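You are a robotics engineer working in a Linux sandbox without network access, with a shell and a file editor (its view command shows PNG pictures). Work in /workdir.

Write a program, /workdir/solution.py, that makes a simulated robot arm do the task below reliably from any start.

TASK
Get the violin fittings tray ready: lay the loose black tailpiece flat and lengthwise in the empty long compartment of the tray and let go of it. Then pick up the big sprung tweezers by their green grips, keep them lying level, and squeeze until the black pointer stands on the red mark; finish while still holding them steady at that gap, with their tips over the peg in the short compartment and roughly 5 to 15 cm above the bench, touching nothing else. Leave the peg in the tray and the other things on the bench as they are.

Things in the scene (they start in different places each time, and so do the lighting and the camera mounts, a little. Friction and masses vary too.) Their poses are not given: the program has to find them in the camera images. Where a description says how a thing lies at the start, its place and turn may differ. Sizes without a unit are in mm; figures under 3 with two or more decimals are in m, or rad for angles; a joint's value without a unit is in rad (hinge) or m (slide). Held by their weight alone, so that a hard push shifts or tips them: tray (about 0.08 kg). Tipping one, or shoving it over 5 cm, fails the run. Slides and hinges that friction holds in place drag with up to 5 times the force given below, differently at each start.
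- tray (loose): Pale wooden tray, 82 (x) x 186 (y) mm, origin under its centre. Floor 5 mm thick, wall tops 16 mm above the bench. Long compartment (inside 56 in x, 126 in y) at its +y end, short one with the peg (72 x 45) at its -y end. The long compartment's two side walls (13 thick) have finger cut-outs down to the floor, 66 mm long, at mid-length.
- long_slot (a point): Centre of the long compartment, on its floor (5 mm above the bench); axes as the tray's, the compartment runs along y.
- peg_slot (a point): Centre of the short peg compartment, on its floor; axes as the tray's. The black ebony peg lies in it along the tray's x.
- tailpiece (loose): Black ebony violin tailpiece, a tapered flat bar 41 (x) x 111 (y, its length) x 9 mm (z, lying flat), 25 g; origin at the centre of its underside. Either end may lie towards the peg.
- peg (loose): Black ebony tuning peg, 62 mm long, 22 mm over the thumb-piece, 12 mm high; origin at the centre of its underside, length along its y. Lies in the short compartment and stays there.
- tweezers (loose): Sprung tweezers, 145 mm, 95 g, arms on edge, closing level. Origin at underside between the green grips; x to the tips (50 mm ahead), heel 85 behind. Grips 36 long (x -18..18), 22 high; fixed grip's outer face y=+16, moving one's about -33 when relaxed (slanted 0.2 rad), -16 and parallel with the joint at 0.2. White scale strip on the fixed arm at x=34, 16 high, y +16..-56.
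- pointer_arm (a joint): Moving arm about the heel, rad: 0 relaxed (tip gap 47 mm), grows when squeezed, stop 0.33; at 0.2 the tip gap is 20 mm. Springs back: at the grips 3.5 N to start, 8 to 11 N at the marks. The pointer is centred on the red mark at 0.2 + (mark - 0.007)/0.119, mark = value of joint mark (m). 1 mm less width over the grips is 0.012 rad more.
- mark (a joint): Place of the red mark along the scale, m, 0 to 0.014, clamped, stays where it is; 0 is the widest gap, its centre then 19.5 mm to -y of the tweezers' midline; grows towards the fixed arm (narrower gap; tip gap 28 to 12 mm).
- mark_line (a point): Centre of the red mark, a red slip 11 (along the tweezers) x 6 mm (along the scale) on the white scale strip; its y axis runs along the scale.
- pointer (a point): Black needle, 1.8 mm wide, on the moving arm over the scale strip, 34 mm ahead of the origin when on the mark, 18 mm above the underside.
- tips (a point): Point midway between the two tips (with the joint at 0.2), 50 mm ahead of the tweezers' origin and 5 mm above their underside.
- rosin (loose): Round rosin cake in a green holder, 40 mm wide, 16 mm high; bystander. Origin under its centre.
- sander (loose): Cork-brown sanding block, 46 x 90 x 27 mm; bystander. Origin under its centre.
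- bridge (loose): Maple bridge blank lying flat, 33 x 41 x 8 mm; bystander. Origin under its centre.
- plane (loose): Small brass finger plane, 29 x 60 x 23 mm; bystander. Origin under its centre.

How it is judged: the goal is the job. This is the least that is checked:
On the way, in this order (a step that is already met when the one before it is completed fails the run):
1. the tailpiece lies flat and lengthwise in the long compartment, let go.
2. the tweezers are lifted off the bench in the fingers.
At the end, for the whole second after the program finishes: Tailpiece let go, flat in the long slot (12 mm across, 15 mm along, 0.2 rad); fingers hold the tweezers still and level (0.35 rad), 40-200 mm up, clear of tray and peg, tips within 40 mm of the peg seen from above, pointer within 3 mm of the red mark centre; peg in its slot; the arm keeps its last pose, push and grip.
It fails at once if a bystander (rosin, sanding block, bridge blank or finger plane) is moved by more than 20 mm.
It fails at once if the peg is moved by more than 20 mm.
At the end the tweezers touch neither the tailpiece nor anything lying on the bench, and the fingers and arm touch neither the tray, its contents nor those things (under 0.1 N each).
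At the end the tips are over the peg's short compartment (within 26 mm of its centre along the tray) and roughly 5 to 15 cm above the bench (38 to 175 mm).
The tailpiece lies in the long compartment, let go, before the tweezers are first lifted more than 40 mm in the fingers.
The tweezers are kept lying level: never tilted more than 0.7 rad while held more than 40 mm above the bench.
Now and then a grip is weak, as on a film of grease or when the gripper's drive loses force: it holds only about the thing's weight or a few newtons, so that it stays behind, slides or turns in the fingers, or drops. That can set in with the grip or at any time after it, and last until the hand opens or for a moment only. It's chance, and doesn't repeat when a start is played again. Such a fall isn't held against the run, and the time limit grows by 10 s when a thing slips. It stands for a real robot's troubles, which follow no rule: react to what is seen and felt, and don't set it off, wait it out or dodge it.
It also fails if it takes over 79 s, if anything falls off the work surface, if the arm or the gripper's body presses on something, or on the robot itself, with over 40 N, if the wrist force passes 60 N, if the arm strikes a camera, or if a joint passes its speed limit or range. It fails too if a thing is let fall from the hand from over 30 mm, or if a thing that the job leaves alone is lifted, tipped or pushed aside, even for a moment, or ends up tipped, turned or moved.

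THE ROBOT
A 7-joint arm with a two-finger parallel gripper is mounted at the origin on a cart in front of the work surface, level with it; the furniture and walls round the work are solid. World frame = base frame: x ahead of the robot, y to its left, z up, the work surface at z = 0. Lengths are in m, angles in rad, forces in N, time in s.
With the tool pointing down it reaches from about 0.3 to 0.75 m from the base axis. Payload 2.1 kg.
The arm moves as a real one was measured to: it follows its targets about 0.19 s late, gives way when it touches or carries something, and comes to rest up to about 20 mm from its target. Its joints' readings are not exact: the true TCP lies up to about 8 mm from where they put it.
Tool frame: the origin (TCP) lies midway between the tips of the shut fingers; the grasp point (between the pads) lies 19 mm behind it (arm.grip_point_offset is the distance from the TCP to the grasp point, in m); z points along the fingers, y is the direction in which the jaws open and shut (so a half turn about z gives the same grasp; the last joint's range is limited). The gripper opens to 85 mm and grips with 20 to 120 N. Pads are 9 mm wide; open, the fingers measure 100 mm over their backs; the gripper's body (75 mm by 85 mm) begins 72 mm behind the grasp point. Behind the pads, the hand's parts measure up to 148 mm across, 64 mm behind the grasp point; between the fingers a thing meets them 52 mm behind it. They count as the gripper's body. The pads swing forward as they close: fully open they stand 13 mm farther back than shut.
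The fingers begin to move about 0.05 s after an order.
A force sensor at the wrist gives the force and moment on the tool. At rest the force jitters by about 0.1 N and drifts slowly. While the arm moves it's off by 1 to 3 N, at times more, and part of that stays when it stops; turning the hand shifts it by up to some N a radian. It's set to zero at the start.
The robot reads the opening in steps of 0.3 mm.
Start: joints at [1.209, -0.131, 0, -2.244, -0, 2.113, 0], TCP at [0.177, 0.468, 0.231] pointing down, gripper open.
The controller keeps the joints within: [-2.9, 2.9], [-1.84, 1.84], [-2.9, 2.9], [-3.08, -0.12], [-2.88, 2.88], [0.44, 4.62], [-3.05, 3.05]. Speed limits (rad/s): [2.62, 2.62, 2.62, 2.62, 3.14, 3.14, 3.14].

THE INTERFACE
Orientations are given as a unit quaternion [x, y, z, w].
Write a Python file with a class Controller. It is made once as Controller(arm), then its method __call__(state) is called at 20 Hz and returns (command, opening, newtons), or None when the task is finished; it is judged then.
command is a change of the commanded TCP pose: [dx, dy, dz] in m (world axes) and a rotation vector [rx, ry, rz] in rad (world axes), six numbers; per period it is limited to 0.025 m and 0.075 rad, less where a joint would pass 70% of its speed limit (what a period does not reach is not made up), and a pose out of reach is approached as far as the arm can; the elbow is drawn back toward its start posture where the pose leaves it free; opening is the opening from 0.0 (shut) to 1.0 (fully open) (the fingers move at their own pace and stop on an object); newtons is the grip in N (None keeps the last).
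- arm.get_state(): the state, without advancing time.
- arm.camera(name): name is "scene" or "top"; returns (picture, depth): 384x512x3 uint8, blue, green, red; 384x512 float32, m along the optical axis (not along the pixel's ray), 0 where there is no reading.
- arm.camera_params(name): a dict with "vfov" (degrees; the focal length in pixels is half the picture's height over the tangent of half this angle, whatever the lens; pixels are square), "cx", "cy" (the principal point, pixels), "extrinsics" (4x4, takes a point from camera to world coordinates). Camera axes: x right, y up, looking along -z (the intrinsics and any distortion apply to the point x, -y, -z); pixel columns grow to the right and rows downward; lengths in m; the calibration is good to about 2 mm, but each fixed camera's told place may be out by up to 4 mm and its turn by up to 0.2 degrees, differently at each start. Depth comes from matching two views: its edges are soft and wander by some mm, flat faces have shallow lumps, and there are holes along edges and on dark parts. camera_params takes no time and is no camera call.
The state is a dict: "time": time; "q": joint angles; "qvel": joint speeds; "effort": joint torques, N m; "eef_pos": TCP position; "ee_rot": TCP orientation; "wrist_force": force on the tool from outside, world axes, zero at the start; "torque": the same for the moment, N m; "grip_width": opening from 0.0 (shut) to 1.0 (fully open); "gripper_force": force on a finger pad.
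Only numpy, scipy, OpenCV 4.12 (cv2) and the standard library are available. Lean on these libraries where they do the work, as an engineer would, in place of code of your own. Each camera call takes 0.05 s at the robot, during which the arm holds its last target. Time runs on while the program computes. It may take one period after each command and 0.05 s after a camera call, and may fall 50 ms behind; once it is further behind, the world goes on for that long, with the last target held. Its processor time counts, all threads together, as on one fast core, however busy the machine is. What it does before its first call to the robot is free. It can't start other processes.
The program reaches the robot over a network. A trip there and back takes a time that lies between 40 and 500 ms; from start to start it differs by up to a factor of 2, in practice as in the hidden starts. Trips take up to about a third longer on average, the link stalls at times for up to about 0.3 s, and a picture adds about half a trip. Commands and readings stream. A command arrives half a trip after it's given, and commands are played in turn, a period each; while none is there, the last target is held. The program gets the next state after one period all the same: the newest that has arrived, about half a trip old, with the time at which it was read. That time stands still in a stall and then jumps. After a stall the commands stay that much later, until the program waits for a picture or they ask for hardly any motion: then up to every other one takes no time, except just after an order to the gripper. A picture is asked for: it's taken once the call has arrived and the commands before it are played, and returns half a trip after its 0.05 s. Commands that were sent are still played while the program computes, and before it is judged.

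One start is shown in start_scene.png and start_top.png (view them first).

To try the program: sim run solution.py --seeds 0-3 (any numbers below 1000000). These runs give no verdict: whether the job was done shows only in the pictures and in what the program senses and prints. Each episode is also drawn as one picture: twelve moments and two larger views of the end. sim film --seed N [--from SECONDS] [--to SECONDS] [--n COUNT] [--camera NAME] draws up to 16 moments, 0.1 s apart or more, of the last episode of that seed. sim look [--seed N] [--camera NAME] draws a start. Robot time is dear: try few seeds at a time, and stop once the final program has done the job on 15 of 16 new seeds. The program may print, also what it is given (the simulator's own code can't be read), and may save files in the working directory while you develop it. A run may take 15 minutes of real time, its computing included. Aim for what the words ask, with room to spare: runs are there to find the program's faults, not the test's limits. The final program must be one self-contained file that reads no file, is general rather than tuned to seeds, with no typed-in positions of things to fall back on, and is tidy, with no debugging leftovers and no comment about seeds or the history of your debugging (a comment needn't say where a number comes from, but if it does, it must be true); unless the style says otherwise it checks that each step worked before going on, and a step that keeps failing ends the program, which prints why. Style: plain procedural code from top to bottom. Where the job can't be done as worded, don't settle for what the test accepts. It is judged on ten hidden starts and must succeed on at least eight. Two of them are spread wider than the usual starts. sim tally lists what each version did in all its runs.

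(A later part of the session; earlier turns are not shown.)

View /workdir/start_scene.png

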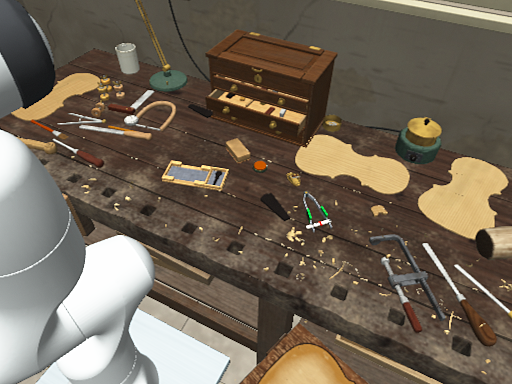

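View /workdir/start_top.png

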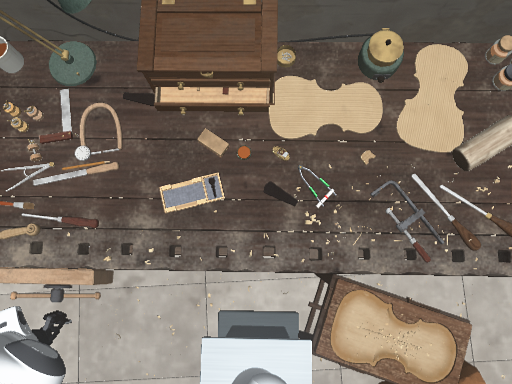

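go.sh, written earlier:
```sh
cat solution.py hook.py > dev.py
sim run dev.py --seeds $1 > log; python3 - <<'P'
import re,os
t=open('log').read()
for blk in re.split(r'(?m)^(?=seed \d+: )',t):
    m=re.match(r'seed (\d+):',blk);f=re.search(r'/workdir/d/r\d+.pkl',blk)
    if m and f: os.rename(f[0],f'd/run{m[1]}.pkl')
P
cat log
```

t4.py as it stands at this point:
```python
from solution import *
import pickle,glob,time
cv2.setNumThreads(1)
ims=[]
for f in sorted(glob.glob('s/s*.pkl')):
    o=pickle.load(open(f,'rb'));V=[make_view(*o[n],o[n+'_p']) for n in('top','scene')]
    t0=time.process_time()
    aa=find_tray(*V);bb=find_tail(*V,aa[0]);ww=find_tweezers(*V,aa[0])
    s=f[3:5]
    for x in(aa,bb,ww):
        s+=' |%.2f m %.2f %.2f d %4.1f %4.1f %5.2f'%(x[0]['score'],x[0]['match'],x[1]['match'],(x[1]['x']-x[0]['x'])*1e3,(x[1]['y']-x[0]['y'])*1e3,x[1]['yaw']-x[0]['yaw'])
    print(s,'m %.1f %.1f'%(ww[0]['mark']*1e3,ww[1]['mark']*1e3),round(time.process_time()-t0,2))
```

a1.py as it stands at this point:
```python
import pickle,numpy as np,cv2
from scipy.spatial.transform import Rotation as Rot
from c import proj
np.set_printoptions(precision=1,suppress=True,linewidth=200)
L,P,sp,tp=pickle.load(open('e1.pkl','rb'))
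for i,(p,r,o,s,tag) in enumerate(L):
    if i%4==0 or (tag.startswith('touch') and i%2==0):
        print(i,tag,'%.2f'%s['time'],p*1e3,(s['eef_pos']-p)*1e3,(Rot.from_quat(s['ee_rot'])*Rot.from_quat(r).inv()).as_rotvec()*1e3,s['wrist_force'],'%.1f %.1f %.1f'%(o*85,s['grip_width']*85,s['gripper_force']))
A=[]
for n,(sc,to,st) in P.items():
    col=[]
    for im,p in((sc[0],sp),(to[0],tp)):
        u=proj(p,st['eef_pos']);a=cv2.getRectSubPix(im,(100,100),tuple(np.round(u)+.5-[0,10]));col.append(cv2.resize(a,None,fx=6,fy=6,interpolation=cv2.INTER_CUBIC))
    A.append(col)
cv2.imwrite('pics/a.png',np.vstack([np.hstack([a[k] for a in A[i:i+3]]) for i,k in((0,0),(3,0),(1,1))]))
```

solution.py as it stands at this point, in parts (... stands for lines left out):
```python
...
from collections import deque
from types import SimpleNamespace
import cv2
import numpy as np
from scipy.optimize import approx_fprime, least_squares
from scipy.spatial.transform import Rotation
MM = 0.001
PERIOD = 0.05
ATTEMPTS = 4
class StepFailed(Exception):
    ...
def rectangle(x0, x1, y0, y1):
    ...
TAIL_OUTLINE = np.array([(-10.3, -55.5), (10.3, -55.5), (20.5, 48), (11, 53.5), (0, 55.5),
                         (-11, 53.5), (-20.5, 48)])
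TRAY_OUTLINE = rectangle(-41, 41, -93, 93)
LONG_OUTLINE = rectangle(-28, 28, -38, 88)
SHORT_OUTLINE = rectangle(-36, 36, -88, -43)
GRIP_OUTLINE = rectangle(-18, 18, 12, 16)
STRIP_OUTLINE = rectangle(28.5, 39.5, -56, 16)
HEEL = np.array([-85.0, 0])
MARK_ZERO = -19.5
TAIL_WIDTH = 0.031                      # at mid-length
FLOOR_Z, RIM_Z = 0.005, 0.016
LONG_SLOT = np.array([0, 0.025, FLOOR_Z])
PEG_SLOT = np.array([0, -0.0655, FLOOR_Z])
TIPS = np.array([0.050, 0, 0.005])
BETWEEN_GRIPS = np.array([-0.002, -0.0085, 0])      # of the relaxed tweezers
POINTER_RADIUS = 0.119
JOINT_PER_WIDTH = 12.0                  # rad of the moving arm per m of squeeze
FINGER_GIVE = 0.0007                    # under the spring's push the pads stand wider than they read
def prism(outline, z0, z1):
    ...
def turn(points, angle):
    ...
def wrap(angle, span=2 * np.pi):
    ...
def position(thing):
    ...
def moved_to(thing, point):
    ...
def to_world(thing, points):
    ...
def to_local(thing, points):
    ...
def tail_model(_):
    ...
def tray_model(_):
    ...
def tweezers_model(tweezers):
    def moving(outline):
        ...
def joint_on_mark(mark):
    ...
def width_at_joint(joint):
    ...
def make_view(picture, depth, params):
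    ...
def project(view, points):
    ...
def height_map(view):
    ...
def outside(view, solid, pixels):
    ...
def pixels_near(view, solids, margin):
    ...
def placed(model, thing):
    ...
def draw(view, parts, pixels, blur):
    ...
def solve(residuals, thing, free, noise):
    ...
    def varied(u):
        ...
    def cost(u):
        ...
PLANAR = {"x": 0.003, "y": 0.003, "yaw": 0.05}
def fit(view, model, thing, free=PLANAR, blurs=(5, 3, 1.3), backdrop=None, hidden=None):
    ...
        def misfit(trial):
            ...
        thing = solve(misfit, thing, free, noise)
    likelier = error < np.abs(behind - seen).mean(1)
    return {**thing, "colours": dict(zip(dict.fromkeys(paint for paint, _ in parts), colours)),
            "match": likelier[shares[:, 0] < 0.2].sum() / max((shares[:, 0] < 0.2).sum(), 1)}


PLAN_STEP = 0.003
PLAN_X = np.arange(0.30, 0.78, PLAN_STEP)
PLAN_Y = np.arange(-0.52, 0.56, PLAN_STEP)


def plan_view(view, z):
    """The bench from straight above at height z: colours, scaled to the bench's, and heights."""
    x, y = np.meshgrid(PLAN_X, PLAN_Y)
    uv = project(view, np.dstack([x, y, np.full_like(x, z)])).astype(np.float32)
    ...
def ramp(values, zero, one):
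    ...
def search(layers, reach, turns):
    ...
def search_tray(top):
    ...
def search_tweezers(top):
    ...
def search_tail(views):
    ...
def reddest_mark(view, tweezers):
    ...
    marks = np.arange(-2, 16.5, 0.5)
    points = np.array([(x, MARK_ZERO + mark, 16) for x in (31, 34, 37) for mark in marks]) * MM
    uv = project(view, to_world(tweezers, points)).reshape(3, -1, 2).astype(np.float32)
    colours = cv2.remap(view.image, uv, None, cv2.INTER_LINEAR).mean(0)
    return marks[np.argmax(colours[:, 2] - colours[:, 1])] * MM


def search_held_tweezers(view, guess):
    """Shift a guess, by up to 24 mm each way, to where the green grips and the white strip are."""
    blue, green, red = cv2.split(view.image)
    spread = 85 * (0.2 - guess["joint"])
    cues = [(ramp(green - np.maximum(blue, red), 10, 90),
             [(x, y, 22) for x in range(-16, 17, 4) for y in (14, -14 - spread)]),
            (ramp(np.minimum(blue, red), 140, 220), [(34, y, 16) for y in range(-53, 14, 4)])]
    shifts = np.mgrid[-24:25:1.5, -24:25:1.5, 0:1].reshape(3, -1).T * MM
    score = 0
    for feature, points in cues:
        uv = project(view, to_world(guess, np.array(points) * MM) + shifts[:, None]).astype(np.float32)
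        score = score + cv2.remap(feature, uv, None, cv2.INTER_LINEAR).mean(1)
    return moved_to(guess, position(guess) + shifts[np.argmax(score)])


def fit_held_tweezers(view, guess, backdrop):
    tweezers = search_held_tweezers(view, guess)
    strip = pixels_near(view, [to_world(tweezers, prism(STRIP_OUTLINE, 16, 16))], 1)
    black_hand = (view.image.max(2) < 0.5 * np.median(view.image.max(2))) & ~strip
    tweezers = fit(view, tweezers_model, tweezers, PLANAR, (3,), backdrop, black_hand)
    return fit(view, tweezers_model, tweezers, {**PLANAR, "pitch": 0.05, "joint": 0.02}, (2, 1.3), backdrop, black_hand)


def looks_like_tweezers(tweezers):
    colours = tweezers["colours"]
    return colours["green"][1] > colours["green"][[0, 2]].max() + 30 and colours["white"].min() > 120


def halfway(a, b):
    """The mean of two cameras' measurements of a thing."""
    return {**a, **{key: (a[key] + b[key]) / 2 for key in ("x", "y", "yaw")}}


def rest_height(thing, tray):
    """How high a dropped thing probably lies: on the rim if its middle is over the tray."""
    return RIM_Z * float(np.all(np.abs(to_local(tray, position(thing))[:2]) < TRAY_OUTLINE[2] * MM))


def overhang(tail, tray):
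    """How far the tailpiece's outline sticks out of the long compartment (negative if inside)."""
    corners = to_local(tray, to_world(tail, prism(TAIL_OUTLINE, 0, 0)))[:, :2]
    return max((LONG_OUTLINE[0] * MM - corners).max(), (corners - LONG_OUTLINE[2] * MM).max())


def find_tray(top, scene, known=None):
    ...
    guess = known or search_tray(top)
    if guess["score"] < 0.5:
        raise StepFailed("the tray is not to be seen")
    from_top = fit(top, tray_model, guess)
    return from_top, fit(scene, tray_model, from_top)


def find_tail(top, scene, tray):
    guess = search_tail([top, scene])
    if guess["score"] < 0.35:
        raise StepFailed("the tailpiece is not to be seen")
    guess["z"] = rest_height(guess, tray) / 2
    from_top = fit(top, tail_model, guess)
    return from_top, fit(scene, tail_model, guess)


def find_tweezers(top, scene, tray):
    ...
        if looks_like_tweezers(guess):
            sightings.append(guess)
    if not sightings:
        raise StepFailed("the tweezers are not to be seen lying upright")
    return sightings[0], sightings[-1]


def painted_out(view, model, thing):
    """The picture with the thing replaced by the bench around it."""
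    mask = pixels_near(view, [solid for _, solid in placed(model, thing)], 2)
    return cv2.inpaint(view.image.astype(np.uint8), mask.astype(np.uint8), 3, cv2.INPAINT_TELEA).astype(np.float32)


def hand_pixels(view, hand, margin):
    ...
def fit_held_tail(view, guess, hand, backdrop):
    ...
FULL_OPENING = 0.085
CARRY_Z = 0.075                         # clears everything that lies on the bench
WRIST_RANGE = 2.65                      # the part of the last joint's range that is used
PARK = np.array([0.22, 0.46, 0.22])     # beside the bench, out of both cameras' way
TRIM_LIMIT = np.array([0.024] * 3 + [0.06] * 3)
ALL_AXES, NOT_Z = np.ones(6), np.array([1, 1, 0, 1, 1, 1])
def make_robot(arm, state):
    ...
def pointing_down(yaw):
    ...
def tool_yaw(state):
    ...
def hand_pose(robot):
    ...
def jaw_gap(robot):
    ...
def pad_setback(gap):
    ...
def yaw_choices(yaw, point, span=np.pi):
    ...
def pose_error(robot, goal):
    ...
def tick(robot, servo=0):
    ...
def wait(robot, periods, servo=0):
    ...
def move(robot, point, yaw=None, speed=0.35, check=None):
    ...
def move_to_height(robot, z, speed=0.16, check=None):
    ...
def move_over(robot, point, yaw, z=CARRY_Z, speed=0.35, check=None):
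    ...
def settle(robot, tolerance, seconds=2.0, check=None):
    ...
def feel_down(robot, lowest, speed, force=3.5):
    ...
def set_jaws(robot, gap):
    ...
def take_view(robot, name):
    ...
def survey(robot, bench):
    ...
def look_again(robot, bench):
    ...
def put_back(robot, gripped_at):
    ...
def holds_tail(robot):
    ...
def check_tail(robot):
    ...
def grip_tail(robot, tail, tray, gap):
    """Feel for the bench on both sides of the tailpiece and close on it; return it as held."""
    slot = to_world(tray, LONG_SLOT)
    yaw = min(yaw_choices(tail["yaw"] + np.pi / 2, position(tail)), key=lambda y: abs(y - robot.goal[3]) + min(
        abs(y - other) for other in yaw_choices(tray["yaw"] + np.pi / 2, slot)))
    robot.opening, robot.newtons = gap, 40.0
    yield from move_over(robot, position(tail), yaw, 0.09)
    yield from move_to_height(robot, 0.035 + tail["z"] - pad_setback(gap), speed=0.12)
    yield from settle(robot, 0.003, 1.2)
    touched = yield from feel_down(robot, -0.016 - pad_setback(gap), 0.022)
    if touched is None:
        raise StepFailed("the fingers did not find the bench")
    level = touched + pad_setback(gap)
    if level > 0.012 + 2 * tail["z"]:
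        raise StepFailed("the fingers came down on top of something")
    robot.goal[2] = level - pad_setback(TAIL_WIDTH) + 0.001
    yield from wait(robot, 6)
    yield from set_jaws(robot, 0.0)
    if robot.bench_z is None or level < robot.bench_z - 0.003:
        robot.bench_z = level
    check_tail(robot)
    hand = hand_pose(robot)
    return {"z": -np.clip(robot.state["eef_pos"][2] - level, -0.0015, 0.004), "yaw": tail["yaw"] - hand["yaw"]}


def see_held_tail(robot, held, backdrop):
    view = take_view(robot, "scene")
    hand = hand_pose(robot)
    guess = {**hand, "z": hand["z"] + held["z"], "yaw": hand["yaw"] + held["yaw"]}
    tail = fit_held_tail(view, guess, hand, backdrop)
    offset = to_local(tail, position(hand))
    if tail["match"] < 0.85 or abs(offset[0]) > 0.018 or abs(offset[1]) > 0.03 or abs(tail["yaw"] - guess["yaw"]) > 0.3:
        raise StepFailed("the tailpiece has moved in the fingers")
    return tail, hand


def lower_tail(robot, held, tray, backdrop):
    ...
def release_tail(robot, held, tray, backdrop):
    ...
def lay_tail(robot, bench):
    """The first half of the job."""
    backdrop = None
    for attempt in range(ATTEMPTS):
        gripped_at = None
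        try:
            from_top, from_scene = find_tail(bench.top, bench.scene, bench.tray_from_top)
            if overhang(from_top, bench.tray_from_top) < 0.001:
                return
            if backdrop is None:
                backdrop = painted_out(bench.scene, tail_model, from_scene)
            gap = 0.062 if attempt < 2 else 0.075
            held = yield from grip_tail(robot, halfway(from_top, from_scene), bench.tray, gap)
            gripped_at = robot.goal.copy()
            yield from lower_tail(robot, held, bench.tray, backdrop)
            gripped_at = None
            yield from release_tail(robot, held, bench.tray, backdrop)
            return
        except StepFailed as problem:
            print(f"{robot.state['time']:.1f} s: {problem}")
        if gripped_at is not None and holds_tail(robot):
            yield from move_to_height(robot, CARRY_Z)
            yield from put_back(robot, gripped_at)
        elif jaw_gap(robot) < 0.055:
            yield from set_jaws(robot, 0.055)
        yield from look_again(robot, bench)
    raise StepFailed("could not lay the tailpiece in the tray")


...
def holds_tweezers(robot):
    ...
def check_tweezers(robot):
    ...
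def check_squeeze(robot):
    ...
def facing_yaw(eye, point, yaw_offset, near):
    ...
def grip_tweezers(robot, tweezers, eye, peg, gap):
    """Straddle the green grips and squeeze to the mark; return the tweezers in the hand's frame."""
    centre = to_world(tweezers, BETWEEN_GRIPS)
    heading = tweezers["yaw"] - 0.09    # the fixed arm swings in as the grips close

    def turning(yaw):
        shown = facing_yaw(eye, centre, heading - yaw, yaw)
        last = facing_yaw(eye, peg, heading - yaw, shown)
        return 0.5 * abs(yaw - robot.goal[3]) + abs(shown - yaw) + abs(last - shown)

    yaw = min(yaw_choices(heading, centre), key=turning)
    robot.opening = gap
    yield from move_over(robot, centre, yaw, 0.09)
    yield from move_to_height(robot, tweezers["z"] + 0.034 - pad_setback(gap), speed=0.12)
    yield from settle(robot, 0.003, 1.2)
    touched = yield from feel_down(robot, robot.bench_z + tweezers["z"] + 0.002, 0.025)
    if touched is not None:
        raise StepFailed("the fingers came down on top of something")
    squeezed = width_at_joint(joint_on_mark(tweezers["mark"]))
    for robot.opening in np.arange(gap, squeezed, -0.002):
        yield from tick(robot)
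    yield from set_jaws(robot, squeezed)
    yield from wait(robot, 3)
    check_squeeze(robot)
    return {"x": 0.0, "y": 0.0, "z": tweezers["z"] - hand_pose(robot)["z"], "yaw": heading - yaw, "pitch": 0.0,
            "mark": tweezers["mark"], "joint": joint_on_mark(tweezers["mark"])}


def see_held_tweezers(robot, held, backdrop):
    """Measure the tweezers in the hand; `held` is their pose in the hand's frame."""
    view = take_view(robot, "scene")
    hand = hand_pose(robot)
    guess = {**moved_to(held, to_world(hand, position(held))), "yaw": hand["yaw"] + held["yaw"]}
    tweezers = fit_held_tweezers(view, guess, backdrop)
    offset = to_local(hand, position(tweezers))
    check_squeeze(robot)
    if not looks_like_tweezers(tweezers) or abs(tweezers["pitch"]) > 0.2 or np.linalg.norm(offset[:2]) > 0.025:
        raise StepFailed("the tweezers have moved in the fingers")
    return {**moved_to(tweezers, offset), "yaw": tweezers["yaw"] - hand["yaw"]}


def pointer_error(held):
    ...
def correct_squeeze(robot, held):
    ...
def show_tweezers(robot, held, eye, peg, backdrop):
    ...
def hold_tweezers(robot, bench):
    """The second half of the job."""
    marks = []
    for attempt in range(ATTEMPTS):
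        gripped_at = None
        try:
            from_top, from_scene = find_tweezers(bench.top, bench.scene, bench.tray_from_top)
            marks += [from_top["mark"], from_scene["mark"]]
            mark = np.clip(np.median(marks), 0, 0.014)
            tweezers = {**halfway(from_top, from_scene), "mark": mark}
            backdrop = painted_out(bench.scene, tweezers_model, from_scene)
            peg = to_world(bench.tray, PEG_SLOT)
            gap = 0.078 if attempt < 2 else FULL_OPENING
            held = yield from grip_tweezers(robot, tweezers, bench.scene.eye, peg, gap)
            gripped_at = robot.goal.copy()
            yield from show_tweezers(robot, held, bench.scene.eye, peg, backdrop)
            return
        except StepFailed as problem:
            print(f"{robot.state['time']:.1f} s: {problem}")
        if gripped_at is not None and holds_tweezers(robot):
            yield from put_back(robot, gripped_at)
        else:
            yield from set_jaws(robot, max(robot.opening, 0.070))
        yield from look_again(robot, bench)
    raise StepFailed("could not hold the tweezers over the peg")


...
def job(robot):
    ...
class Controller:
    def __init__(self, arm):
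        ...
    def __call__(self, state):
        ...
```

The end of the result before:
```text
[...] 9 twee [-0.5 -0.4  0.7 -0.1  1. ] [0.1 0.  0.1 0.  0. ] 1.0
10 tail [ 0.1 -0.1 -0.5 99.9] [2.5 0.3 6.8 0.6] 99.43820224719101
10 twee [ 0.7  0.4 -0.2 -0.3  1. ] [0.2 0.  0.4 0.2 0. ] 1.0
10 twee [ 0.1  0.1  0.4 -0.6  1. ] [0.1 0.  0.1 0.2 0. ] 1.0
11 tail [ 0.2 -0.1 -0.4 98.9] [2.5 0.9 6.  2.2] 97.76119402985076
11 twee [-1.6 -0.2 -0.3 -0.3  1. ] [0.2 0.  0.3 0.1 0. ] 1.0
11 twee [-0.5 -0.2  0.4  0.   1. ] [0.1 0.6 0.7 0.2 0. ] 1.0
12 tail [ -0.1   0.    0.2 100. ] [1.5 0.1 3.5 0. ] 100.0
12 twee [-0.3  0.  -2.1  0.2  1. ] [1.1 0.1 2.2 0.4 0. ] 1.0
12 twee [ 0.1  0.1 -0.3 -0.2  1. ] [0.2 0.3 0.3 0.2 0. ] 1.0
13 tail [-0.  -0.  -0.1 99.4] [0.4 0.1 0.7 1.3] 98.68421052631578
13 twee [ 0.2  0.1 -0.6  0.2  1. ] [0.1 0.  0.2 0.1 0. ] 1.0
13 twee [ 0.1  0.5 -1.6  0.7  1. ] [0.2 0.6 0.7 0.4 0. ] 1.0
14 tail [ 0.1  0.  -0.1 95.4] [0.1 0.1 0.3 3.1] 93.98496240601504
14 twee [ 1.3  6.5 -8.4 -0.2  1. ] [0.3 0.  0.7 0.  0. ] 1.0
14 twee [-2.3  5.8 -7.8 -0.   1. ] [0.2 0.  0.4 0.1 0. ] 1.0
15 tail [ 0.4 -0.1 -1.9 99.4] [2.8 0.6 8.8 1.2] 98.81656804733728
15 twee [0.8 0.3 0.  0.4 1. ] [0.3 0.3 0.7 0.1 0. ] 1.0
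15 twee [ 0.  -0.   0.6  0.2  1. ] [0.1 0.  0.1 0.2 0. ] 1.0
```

```bash
cd /workdir; cat > anom.py <<'E'
import sys,pickle,numpy as np
for s in sys.argv[1:]:
    L,F=pickle.load(open(f'd/run{s}.pkl','rb'));o=s
    for k in('lower_tail','show_tweezers'):
        a=np.array([(l[3]['grip_width']*85,l[3]['gripper_force']) for l in L if k in l[4]])
        if len(a): o+=' %s w %.1f..%.1f F %.1f..%.1f'%(k,a[:,0].min(),a[:,0].max(),a[:,1].min(),a[:,1].max())
    print(o,'q7 %.2f'%max(abs(l[3]['q'][6]) for l in L),'q4 %.2f'%min(l[3]['q'][3] for l in L))
E
bash go.sh 14,16-22 | grep -v drawn; python3 anom.py $(seq 2 22)
```

```text
seed 14: ran (43.48 s, 1.26 s of it while the program computed)
  peaks (forces smoothed over 0.04 s; joint_speed as a share of its limit): {'wrist_N': 10.31, 'joint_speed': 0.49}
  printed:
      t 8.6 grip_tail touch -3.2 bench None err [0.2 0.1 0.  1.1 1.4 1. ] lag 12
      fit tail_model match 0.96 d [0.6 0.  0. ] dyaw -0.046  over -4.5
      t 17.4 lower_tail touch 7.8 bench 3.1 err [-0.5  0.1  0.  -0.3  1.3  1.8] lag 12
      fit tail_model match 1.00 d [ 1.7 -0.3  0. ] dyaw -0.041  over -6.1
      t 29.4 grip_tweezers touch None bench 3.1 err [ -0.2   1.   -2.7  -1.4   0.4 -13.9] lag 12
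      fit tweezers_model match 0.90 d [-3.  -0.1  0. ] dyaw 0.001 pitch -0.083 ptr -0.3 mark 9.0 
      fit tweezers_model match 0.80 d [1.3 0.8 0. ] dyaw -0.007 pitch -0.055 ptr -0.5 mark 9.0 
    done: pointer -0.5 mm from the mark, tips 2 mm from the peg and 93 mm up
      width 30.1 force 8.8 /workdir/d/r1946.pkl
seed 16: ran (44.44 s, 1.26 s of it while the program computed)
  peaks (forces smoothed over 0.04 s; joint_speed as a share of its limit): {'wrist_N': 13.23, 'joint_speed': 0.41}
  printed:
      t 8.8 grip_tail touch -3.5 bench None err [0.7 0.1 0.  1.7 1.8 1.5] lag 12
      fit tail_model match 0.99 d [ 0.2 -0.4  0. ] dyaw -0.013  over -1.4
      t 18.2 lower_tail touch 7.3 bench 2.8 err [ 0.2 -0.1  0.  -0.8 -0.8  2.8] lag 12
      fit tail_model match 0.97 d [1.1 0.4 0. ] dyaw -0.011  over -6.5
      t 30.3 grip_tweezers touch None bench 2.8 err [-1.   0.5 -2.   0.2 -0.5 -0. ] lag 12
      fit tweezers_model match 0.88 d [0.6 0.2 0. ] dyaw 0.012 pitch 0.001 ptr 0.1 mark 2.2 
      fit tweezers_model match 0.85 d [0.1 0.  0. ] dyaw -0.001 pitch -0.003 ptr 0.5 mark 2.2 
    done: pointer +0.5 mm from the mark, tips 3 mm from the peg and 90 mm up
      width 34.9 force 7.9 /workdir/d/r1947.pkl
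seed 17: ran (42.47 s, 1.31 s of it while the program computed)
  peaks (forces smoothed over 0.04 s; joint_speed as a share of its limit): {'wrist_N': 11.64, 'joint_speed': 0.41}
  printed:
      t 9.1 grip_tail touch -2.9 bench None err [ 0.1  0.2  0.   1.4 -0.4  1.5] lag 11
      fit tail_model match 0.99 d [ 0.6 -0.5  0. ] dyaw -0.040  over -3.4
      t 18.3 lower_tail touch 7.4 bench 3.4 err [-0.  -0.1  0.  -1.  -0.5 -2.1] lag 11
      fit tail_model match 0.99 d [1.7 0.3 0. ] dyaw -0.031  over -6.2
      t 29.0 grip_tweezers touch None bench 3.4 err [-0.4  0.5 -1.9  0.1 -1.2 -0.5] lag 11
      fit tweezers_model match 0.86 d [-0.9  0.   0. ] dyaw -0.013 pitch -0.024 ptr 0.3 mark 8.9 
      fit tweezers_model match 0.84 d [0.7 0.2 0. ] dyaw -0.002 pitch -0.018 ptr -0.1 mark 8.9 
    done: pointer -0.1 mm from the mark, tips 1 mm from the peg and 91 mm up
      width 30.5 force 10.7 /workdir/d/r1951.pkl
seed 18: ran (43.67 s, 1.27 s of it while the program computed)
  peaks (forces smoothed over 0.04 s; joint_speed as a share of its limit): {'wrist_N': 16.74, 'joint_speed': 0.4}
  printed:
      t 9.0 grip_tail touch -3.8 bench None err [ 0.8 -0.3  0.  -2.4  1.5 -3.2] lag 12
      fit tail_model match 1.00 d [-0.3 -0.2  0. ] dyaw -0.000  over -2.3
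      t 18.7 lower_tail touch 7.6 bench 2.5 err [-0.1 -0.1  0.  -0.8  0.5  0.2] lag 12
      fit tail_model match 0.98 d [3.1 0.6 0. ] dyaw 0.006  over -4.9
      t 30.8 grip_tweezers touch None bench 2.5 err [ 0.2  0.  -2.4  0.1 -0.4 -0. ] lag 12
      fit tweezers_model match 0.93 d [1.1 0.6 0. ] dyaw 0.013 pitch 0.016 ptr -0.1 mark 8.9 
      fit tweezers_model match 0.90 d [-0.6 -0.2  0. ] dyaw -0.001 pitch 0.001 ptr 0.5 mark 8.9 
    done: pointer +0.5 mm from the mark, tips 1 mm from the peg and 90 mm up
      width 30.1 force 9.3 /workdir/d/r1949.pkl
seed 19: ran (43.46 s, 1.27 s of it while the program computed)
  peaks (forces smoothed over 0.04 s; joint_speed as a share of its limit): {'wrist_N': 13.82, 'joint_speed': 0.42}
  printed:
      t 8.7 grip_tail touch -3.5 bench None err [  0.6   0.9   0.    0.6   0.8 -11.8] lag 11
      fit tail_model match 1.00 d [-0.1 -0.2  0. ] dyaw 0.000  over 3.5
      t 18.1 lower_tail touch 7.2 bench 2.8 err [ 0.3 -0.1  0.  -0.9 -0.8  0.2] lag 11
      fit tail_model match 0.98 d [1.7 0.1 0. ] dyaw -0.018  over -5.1
      t 28.6 grip_tweezers touch None bench 2.8 err [-0.   0.1 -2.   0.1 -0.1  0.1] lag 11
      fit tweezers_model match 0.88 d [-0.1 -0.   0. ] dyaw 0.006 pitch -0.014 ptr -0.2 mark 6.1 
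      fit tweezers_model match 0.83 d [0.2 0.4 0. ] dyaw 0.000 pitch -0.008 ptr 0.2 mark 6.1 
    done: pointer +0.2 mm from the mark, tips 1 mm from the peg and 90 mm up
      width 32.1 force 9.5 /workdir/d/r1982.pkl
seed 20: ran (43.54 s, 1.2 s of it while the program computed)
  peaks (forces smoothed over 0.04 s; joint_speed as a share of its limit): {'wrist_N': 15.41, 'joint_speed': 0.43}
  printed:
      t 9.4 grip_tail touch -3.6 bench None err [ 2.4 -0.9  0.   1.   0.8  1.3] lag 12
      fit tail_model match 1.00 d [ 0.5 -0.   0. ] dyaw -0.039  over -4.7
      t 19.1 lower_tail touch 7.5 bench 2.6 err [-0.3 -0.2  0.  -1.4  0.  -1. ] lag 12
      fit tail_model match 1.00 d [2.1 0.7 0. ] dyaw -0.025  over -6.1
      t 31.3 grip_tweezers touch None bench 2.6 err [ 0.9 -1.  -2.2 -5.8 -0.2  2.9] lag 12
      fit tweezers_model match 0.90 d [1.3 0.7 0. ] dyaw 0.006 pitch 0.021 ptr -0.6 mark 0.0 
      fit tweezers_model match 0.91 d [-0.4 -0.2  0. ] dyaw 0.001 pitch 0.011 ptr -0.9 mark 0.0 
    done: pointer -0.9 mm from the mark, tips 1 mm from the peg and 91 mm up
      width 36.5 force 7.5 /workdir/d/r1990.pkl
seed 21: ran (34.53 s, 1.25 s of it while the program computed)
  peaks (forces smoothed over 0.04 s; joint_speed as a share of its limit): {'wrist_N': 6.97, 'joint_speed': 0.45}
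  printed:
      t 9.5 grip_tail touch -2.6 bench None err [-0.1  0.2  0.   1.  -0.1  0.4] lag 11
      fit tail_model match 1.00 d [-0. -0.  0.] dyaw -0.008  over -3.7
      t 18.4 lower_tail touch 7.8 bench 3.7 err [-0.4 -0.2  0.   1.3  1.1  8.3] lag 11
      fit tail_model match 1.00 d [ 0.2 -1.2  0. ] dyaw -0.030  over -6.4
      t 25.4 grip_tweezers touch None bench 3.7 err [-1.4 -0.1 -1.9  2.5  1.2 -3.3] lag 11
      fit tweezers_model match 0.85 d [0.5 0.1 0. ] dyaw -0.004 pitch 0.003 ptr -0.6 mark 2.8 
      fit tweezers_model match 0.86 d [0.3 0.1 0. ] dyaw -0.001 pitch -0.003 ptr -0.9 mark 2.8 
    done: pointer -0.9 mm from the mark, tips 2 mm from the peg and 84 mm up
      width 34.5 force 8.7 /workdir/d/r1998.pkl
seed 22: ran (38.8 s, 1.25 s of it while the program computed)
  peaks (forces smoothed over 0.04 s; joint_speed as a share of its limit): {'wrist_N': 11.81, 'joint_speed': 0.21}
  printed:
      t 8.8 grip_tail touch -3.2 bench None err [ 0.2  0.3  0.   1.6 -0.3  1.2] lag 11
      fit tail_model match 0.99 d [0.3 0.1 0. ] dyaw -0.048  over 2.6
      t 17.8 lower_tail touch 7.4 bench 3.1 err [ 0.  -0.2  0.  -0.6 -0.3 -0. ] lag 11
      fit tail_model match 0.98 d [1.6 0.9 0. ] dyaw -0.017  over -6.7
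      t 27.9 grip_tweezers touch None bench 3.1 err [-0.5  0.3 -2.2  0.1 -0.1 -0. ] lag 11
      fit tweezers_model match 0.86 d [-0.4  0.3  0. ] dyaw -0.005 pitch -0.018 ptr 0.5 mark 1.6 
      fit tweezers_model match 0.84 d [0.5 0.6 0. ] dyaw -0.004 pitch -0.011 ptr 0.9 mark 1.6 
    done: pointer +0.9 mm from the mark, tips 1 mm from the peg and 91 mm up
      width 35.5 force 7.6 /workdir/d/r2006.pkl
8 run
2 lower_tail w 27.1..27.1 F 40.3..42.1 show_tweezers w 28.8..28.8 F 9.8..10.3 q7 2.55 q4 -2.71
3 lower_tail w 28.4..28.4 F 39.5..40.7 show_tweezers w 29.8..29.8 F 10.7..11.3 q7 2.66 q4 -2.81
4 lower_tail w 27.1..27.1 F 40.5..45.2 show_tweezers w 27.1..27.1 F 12.2..13.0 q7 2.05 q4 -2.56
5 lower_tail w 27.7..27.7 F 39.4..42.1 show_tweezers w 31.1..31.1 F 10.3..10.9 q7 2.18 q4 -2.83
6 lower_tail w 28.8..28.8 F 39.3..42.5 show_tweezers w 34.5..34.5 F 9.0..9.4 q7 2.69 q4 -2.81
7 lower_tail w 28.1..28.1 F 40.2..43.0 show_tweezers w 28.8..28.8 F 9.9..10.4 q7 1.57 q4 -2.73
8 lower_tail w 28.1..28.1 F 40.2..45.5 show_tweezers w 30.5..30.5 F 10.1..10.7 q7 2.73 q4 -2.76
9 lower_tail w 28.4..28.4 F 40.3..43.6 show_tweezers w 29.8..29.8 F 9.0..9.7 q7 2.13 q4 -2.82
10 lower_tail w 27.7..27.7 F 40.3..42.0 show_tweezers w 29.4..29.4 F 9.3..9.7 q7 1.65 q4 -2.42
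11 lower_tail w 29.4..29.4 F 40.8..43.3 show_tweezers w 31.5..31.5 F 10.2..10.6 q7 2.73 q4 -2.49
12 lower_tail w 28.8..28.8 F 40.6..42.6 show_tweezers w 27.1..27.1 F 10.9..11.6 q7 1.04 q4 -2.52
13 lower_tail w 28.8..28.8 F 40.3..45.0 show_tweezers w 35.2..35.2 F 7.8..8.2 q7 2.69 q4 -2.48
14 lower_tail w 30.5..30.5 F 39.9..42.1 show_tweezers w 30.1..30.1 F 8.8..9.6 q7 2.53 q4 -2.45
15 lower_tail w 27.1..27.1 F 40.2..46.1 show_tweezers w 33.8..33.8 F 7.8..8.5 q7 2.70 q4 -2.53
16 lower_tail w 29.4..29.4 F 39.6..42.7 show_tweezers w 34.9..34.9 F 7.9..8.6 q7 2.18 q4 -2.63
17 lower_tail w 29.1..29.1 F 40.2..44.7 show_tweezers w 30.5..30.5 F 10.6..11.2 q7 1.97 q4 -2.64
18 lower_tail w 28.1..28.1 F 39.2..41.2 show_tweezers w 30.1..30.1 F 9.3..9.8 q7 1.76 q4 -2.76
19 lower_tail w 28.1..28.1 F 40.0..43.0 show_tweezers w 32.1..32.1 F 9.5..10.0 q7 2.72 q4 -2.70
20 lower_tail w 28.4..28.4 F 40.5..41.1 show_tweezers w 36.5..36.5 F 7.5..8.3 q7 2.73 q4 -2.82
21 lower_tail w 27.4..27.4 F 39.9..44.7 show_tweezers w 34.5..34.5 F 8.7..9.1 q7 2.66 q4 -2.56
22 lower_tail w 27.4..27.4 F 40.8..46.2 show_tweezers w 35.5..35.5 F 7.6..8.1 q7 1.26 q4 -2.69
```

```bash
cd /workdir; python3 - <<'E'
s=open('solution.py').read()
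def rep(a,b):
    global s
    assert s.count(a)==1,a
    s=s.replace(a,b)
rep('np.arange(0.30, 0.78, PLAN_STEP)','np.arange(0.23, 0.83, PLAN_STEP)')
rep('np.arange(-0.52, 0.56, PLAN_STEP)','np.arange(-0.57, 0.60, PLAN_STEP)')
a=s.index('def halfway');b=s.index('def overhang')
s=s[:a]+'''def combine(bench, from_top, from_scene):
    """One pose from the two cameras' sightings of a thing, both made as if it lay on the bench.

    If it lies on something else, the sightings differ by more than those of the tray do."""
    slopes = [(view.eye - position(seen))[:2] / view.eye[2]
              for view, seen in ((bench.top, from_top), (bench.scene, from_scene))]
    parallax = slopes[0] - slopes[1]
    apart = (position(from_scene) - position(from_top) - position(bench.tray) + position(bench.tray_from_top))[:2]
    z = apart @ parallax / (parallax @ parallax)
    z = min(z, 0.03) if z > 0.005 else 0.0
    place = (position(from_top) + position(from_scene))[:2] / 2 + z * np.mean(slopes, axis=0)
    return moved_to({**from_top, "yaw": (from_top["yaw"] + from_scene["yaw"]) / 2}, [*place, z])


'''+s[b:]
a=s.index('def find_tail');b=s.index('def painted_out')
s=s[:a]+'''def find_tail(top, scene):
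    guess = search_tail([top, scene])
    if guess["score"] < 0.35:
        raise StepFailed("the tailpiece is not to be seen")
    return fit(top, tail_model, guess), fit(scene, tail_model, guess, blurs=(7, 5, 3, 1.3))


def find_tweezers(top, scene):
    guess = {**search_tweezers(top), "joint": 0.0, "mark": 0.007}
    sightings = []
    for view in (top, scene):
        guess = fit(view, tweezers_model, search_tweezers_near(view, guess), blurs=(4, 3))
        guess = fit(view, tweezers_model, {**guess, "mark": reddest_mark(view, guess)},
                    {**PLANAR, "mark": 0.002}, blurs=(2, 1.3))
        if looks_like_tweezers(guess):
            sightings.append(guess)
    if not sightings:
        raise StepFailed("the tweezers are not to be seen lying upright")
    return sightings[0], sightings[-1]


'''+s[b:]
s=s.replace('search_held_tweezers','search_tweezers_near')
rep('ramp(green - np.maximum(blue, red), 10, 90)','ramp(green - np.maximum(blue, red), 10, 70)')
rep('find_tail(bench.top, bench.scene, bench.tray_from_top)','find_tail(bench.top, bench.scene)')
rep('find_tweezers(bench.top, bench.scene, bench.tray_from_top)','find_tweezers(bench.top, bench.scene)')
rep('halfway(from_top, from_scene), bench.tray','combine(bench, from_top, from_scene), bench.tray')
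rep('**halfway(from_top, from_scene)','**combine(bench, from_top, from_scene)')
rep('overhang(from_top, bench.tray_from_top) < 0.001','overhang(from_top, bench.tray_from_top) < 0.0015')
a=s.index('    touched = yield from feel_down(robot, -0.016');b=s.index('def see_held_tail')
s=s[:a]+'''    propped = tail["z"] > 0 and robot.bench_z is not None
    lowest = (robot.bench_z + tail["z"] - 0.003 if propped else -0.016) - pad_setback(gap)
    touched = yield from feel_down(robot, lowest, 0.022)
    if touched is None and not propped:
        raise StepFailed("the fingers did not find the bench")
    level = (lowest if touched is None else touched) + pad_setback(gap)
    if level > 0.012 + tail["z"]:
        raise StepFailed("the fingers came down on top of something")
    robot.goal[2] = level - pad_setback(TAIL_WIDTH) + 0.001     # the pads swing down as they close
    yield from wait(robot, 6)
    yield from set_jaws(robot, 0.0)
    if robot.bench_z is None or level < robot.bench_z - 0.003:
        robot.bench_z = level
    check_tail(robot)
    hand = hand_pose(robot)
    underside = tail["z"] - hand["z"] if propped else level - robot.state["eef_pos"][2]
    return {"z": np.clip(underside, -0.004, 0.004), "yaw": tail["yaw"] - hand["yaw"]}


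'''+s[b:]
rep('''Feel for the bench on both sides of the tailpiece and close on it; return it as held.''','''Feel for the bench beside the tailpiece and close on it; return its z and yaw in the hand.''')
rep('''    yield from move_to_height(robot, tweezers["z"] + 0.034 - pad_setback(gap), speed=0.12)''','''    grip_z = max(tweezers["z"] + 0.002, RIM_Z) if tweezers["z"] > 0 else 0.002
    yield from move_to_height(robot, grip_z + 0.032 - pad_setback(gap), speed=0.12)''')
rep('robot.bench_z + tweezers["z"] + 0.002, 0.025','robot.bench_z + grip_z, 0.025')
rep('abs(tweezers["pitch"]) > 0.2 ','abs(tweezers["pitch"]) > 0.25 ')
open('solution.py','w').write(s)
E
cat > t4.py <<'E'
from solution import *
import pickle,glob,time
cv2.setNumThreads(1)
ims=[]
for f in sorted(glob.glob('s/s*.pkl')):
    o=pickle.load(open(f,'rb'));V=[make_view(*o[n],o[n+'_p']) for n in('top','scene')]
    t0=time.process_time()
    aa=find_tray(*V);bb=find_tail(*V);ww=find_tweezers(*V);B=SimpleNamespace(top=V[0],scene=V[1],tray=aa[1],tray_from_top=aa[0])
    s=f[3:5];dt=time.process_time()-t0
    for x,mod,fn in((aa,tray_model,lambda W:search_tray(W[0])),(bb,tail_model,search_tail),(ww,tweezers_model,lambda W:search_tweezers(W[0]))):
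        W=[SimpleNamespace(**{**vars(v),'image':painted_out(v,mod,t)}) for v,t in zip(V,x)];q=fn(W)
        s+=' |%.2f vs %.2f (%.2f %.2f) z %.0f'%(x[0]['score'],q['score'],q['x'],q['y'],combine(B,*x)['z']*1e3)
    print(s,'m %.1f %.1f'%(ww[0]['mark']*1e3,ww[1]['mark']*1e3),round(dt,2))
    for t,c,yaw,g in((bb[0],np.zeros(3),np.pi/2,31),(ww[0],BETWEEN_GRIPS,-.09,39)):
        h=moved_to({'yaw':t['yaw']+yaw},to_world(t,c));u=np.round(project(V[0],position(h)))-32;K=3
        im=cv2.resize(cv2.getRectSubPix(V[0].image,(64,64),tuple(u+31.5)),None,fx=K,fy=K,interpolation=cv2.INTER_CUBIC).clip(0,255).astype('u1')
        for sd in(-1,1): cv2.polylines(im,[cv2.convexHull(((project(V[0],to_world(h,prism(rectangle(-8,8,sd*g,sd*(g+10)),0,20)))-u+.5)*K).astype('i4'))],True,(255,0,255))
        ims.append(im)
cv2.imwrite('pics/a.png',np.vstack([np.hstack(ims[i:i+10]) for i in range(0,60,10)]))
E
OMP_NUM_THREADS=1 OPENBLAS_NUM_THREADS=1 python3 t4.py
```

View /workdir/pics/a.png

```text
00 |0.94 vs 0.58 (0.33 0.01) z 0 |0.89 vs 0.32 (0.51 0.27) z 0 |0.79 vs 0.36 (0.76 -0.10) z 0 m 8.4 8.3 0.93
01 |0.95 vs 0.44 (0.33 0.01) z 0 |0.82 vs 0.31 (0.47 0.52) z 0 |0.85 vs 0.34 (0.62 0.29) z 0 m 5.5 6.2 0.9
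02 |0.95 vs 0.59 (0.33 -0.39) z 0 |0.60 vs 0.32 (0.56 0.35) z 0 |0.84 vs 0.35 (0.76 -0.10) z 0 m 9.7 8.9 0.88
03 |0.88 vs 0.59 (0.33 -0.40) z 0 |0.79 vs 0.35 (0.46 0.52) z 0 |0.77 vs 0.37 (0.76 -0.10) z 0 m 9.2 9.6 0.85
04 |0.96 vs 0.56 (0.33 -0.38) z 0 |0.87 vs 0.30 (0.46 0.52) z 0 |0.89 vs 0.30 (0.75 -0.15) z 0 m 13.0 13.7 0.85
05 |0.97 vs 0.57 (0.33 -0.37) z 0 |0.88 vs 0.29 (0.55 -0.30) z 0 |0.71 vs 0.30 (0.76 -0.17) z 0 m 7.1 7.5 0.87
06 |0.93 vs 0.58 (0.33 -0.39) z 0 |0.80 vs 0.30 (0.55 0.29) z 0 |0.81 vs 0.30 (0.72 -0.49) z 0 m 2.6 3.4 0.92
07 |0.97 vs 0.61 (0.33 -0.38) z 0 |0.92 vs 0.29 (0.47 0.52) z 0 |0.77 vs 0.32 (0.46 0.26) z 0 m 11.1 11.0 0.95
08 |0.94 vs 0.40 (0.33 0.00) z 0 |0.86 vs 0.34 (0.47 0.52) z 0 |0.85 vs 0.35 (0.46 0.31) z 0 m 8.3 8.6 0.89
09 |0.94 vs 0.61 (0.33 -0.38) z 0 |0.79 vs 0.30 (0.46 0.52) z 0 |0.71 vs 0.31 (0.39 0.35) z 0 m 9.6 9.2 0.91
10 |0.93 vs 0.55 (0.33 -0.39) z 0 |0.90 vs 0.33 (0.55 -0.30) z 0 |0.80 vs 0.35 (0.76 -0.10) z 0 m 10.5 10.1 0.9
11 |0.96 vs 0.50 (0.33 -0.34) z 0 |0.91 vs 0.36 (0.46 0.52) z 0 |0.84 vs 0.32 (0.76 -0.11) z 0 m 6.8 7.0 0.84
12 |0.91 vs 0.57 (0.33 -0.38) z 0 |0.83 vs 0.28 (0.46 0.52) z 0 |0.67 vs 0.31 (0.76 -0.16) z 0 m 13.8 13.6 0.94
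13 |0.97 vs 0.63 (0.33 -0.40) z 0 |0.88 vs 0.27 (0.47 0.52) z 0 |0.76 vs 0.30 (0.76 -0.13) z 0 m 1.9 1.6 0.94
14 |0.93 vs 0.59 (0.33 -0.37) z 0 |0.90 vs 0.30 (0.43 -0.31) z 0 |0.60 vs 0.37 (0.76 -0.09) z 0 m 9.3 8.8 0.97
15 |0.95 vs 0.57 (0.33 -0.38) z 0 |0.76 vs 0.30 (0.46 0.52) z 0 |0.68 vs 0.30 (0.75 -0.50) z 0 m 3.8 2.4 0.88
16 |0.94 vs 0.53 (0.33 -0.41) z 0 |0.84 vs 0.34 (0.46 0.52) z 0 |0.81 vs 0.35 (0.75 -0.49) z 0 m 2.3 2.3 0.93
17 |0.93 vs 0.41 (0.33 -0.40) z 0 |0.75 vs 0.31 (0.46 0.52) z 0 |0.85 vs 0.30 (0.75 -0.27) z 0 m 8.7 9.0 0.95
18 |0.95 vs 0.59 (0.33 -0.40) z 0 |0.76 vs 0.32 (0.47 0.52) z 0 |0.83 vs 0.35 (0.76 -0.10) z 0 m 9.5 8.4 0.93
19 |0.95 vs 0.56 (0.33 0.01) z 0 |0.84 vs 0.26 (0.46 0.52) z 0 |0.80 vs 0.31 (0.76 -0.13) z 0 m 5.8 6.2 0.95
20 |0.96 vs 0.57 (0.33 -0.39) z 0 |0.85 vs 0.31 (0.47 0.25) z 0 |0.82 vs 0.30 (0.76 -0.17) z 0 m -0.1 -0.9 0.94
21 |0.96 vs 0.61 (0.33 -0.40) z 0 |0.83 vs 0.30 (0.40 0.43) z 0 |0.79 vs 0.31 (0.76 -0.28) z 0 m 2.4 3.0 0.88
22 |0.94 vs 0.58 (0.33 -0.40) z 0 |0.73 vs 0.30 (0.46 0.52) z 0 |0.82 vs 0.31 (0.53 0.20) z 0 m 1.4 1.6 0.94
23 |0.97 vs 0.55 (0.33 -0.39) z 0 |0.89 vs 0.32 (0.47 0.52) z 0 |0.77 vs 0.38 (0.76 -0.10) z 0 m 9.2 8.4 0.94
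24 |0.95 vs 0.58 (0.33 -0.38) z 0 |0.68 vs 0.30 (0.46 0.52) z 0 |0.49 vs 0.33 (0.76 -0.11) z 0 m 5.2 5.1 0.95
25 |0.92 vs 0.53 (0.33 -0.40) z 0 |0.79 vs 0.31 (0.46 0.52) z 0 |0.76 vs 0.30 (0.74 -0.46) z 0 m 11.6 11.1 0.96
26 |0.94 vs 0.53 (0.33 -0.40) z 0 |0.89 vs 0.28 (0.67 0.50) z 0 |0.78 vs 0.35 (0.62 0.34) z 0 m 12.1 12.1 0.86
27 |0.96 vs 0.61 (0.33 -0.38) z 0 |0.80 vs 0.36 (0.46 0.52) z 0 |0.80 vs 0.32 (0.76 -0.11) z 0 m 3.6 4.1 0.92
28 |0.97 vs 0.56 (0.33 -0.37) z 0 |0.76 vs 0.34 (0.53 0.22) z 0 |0.76 vs 0.32 (0.48 0.20) z 0 m 7.7 7.4 0.9
29 |0.97 vs 0.43 (0.33 -0.39) z 0 |0.78 vs 0.30 (0.55 0.27) z 0 |0.81 vs 0.33 (0.76 -0.11) z 0 m 6.1 6.2 0.97
```

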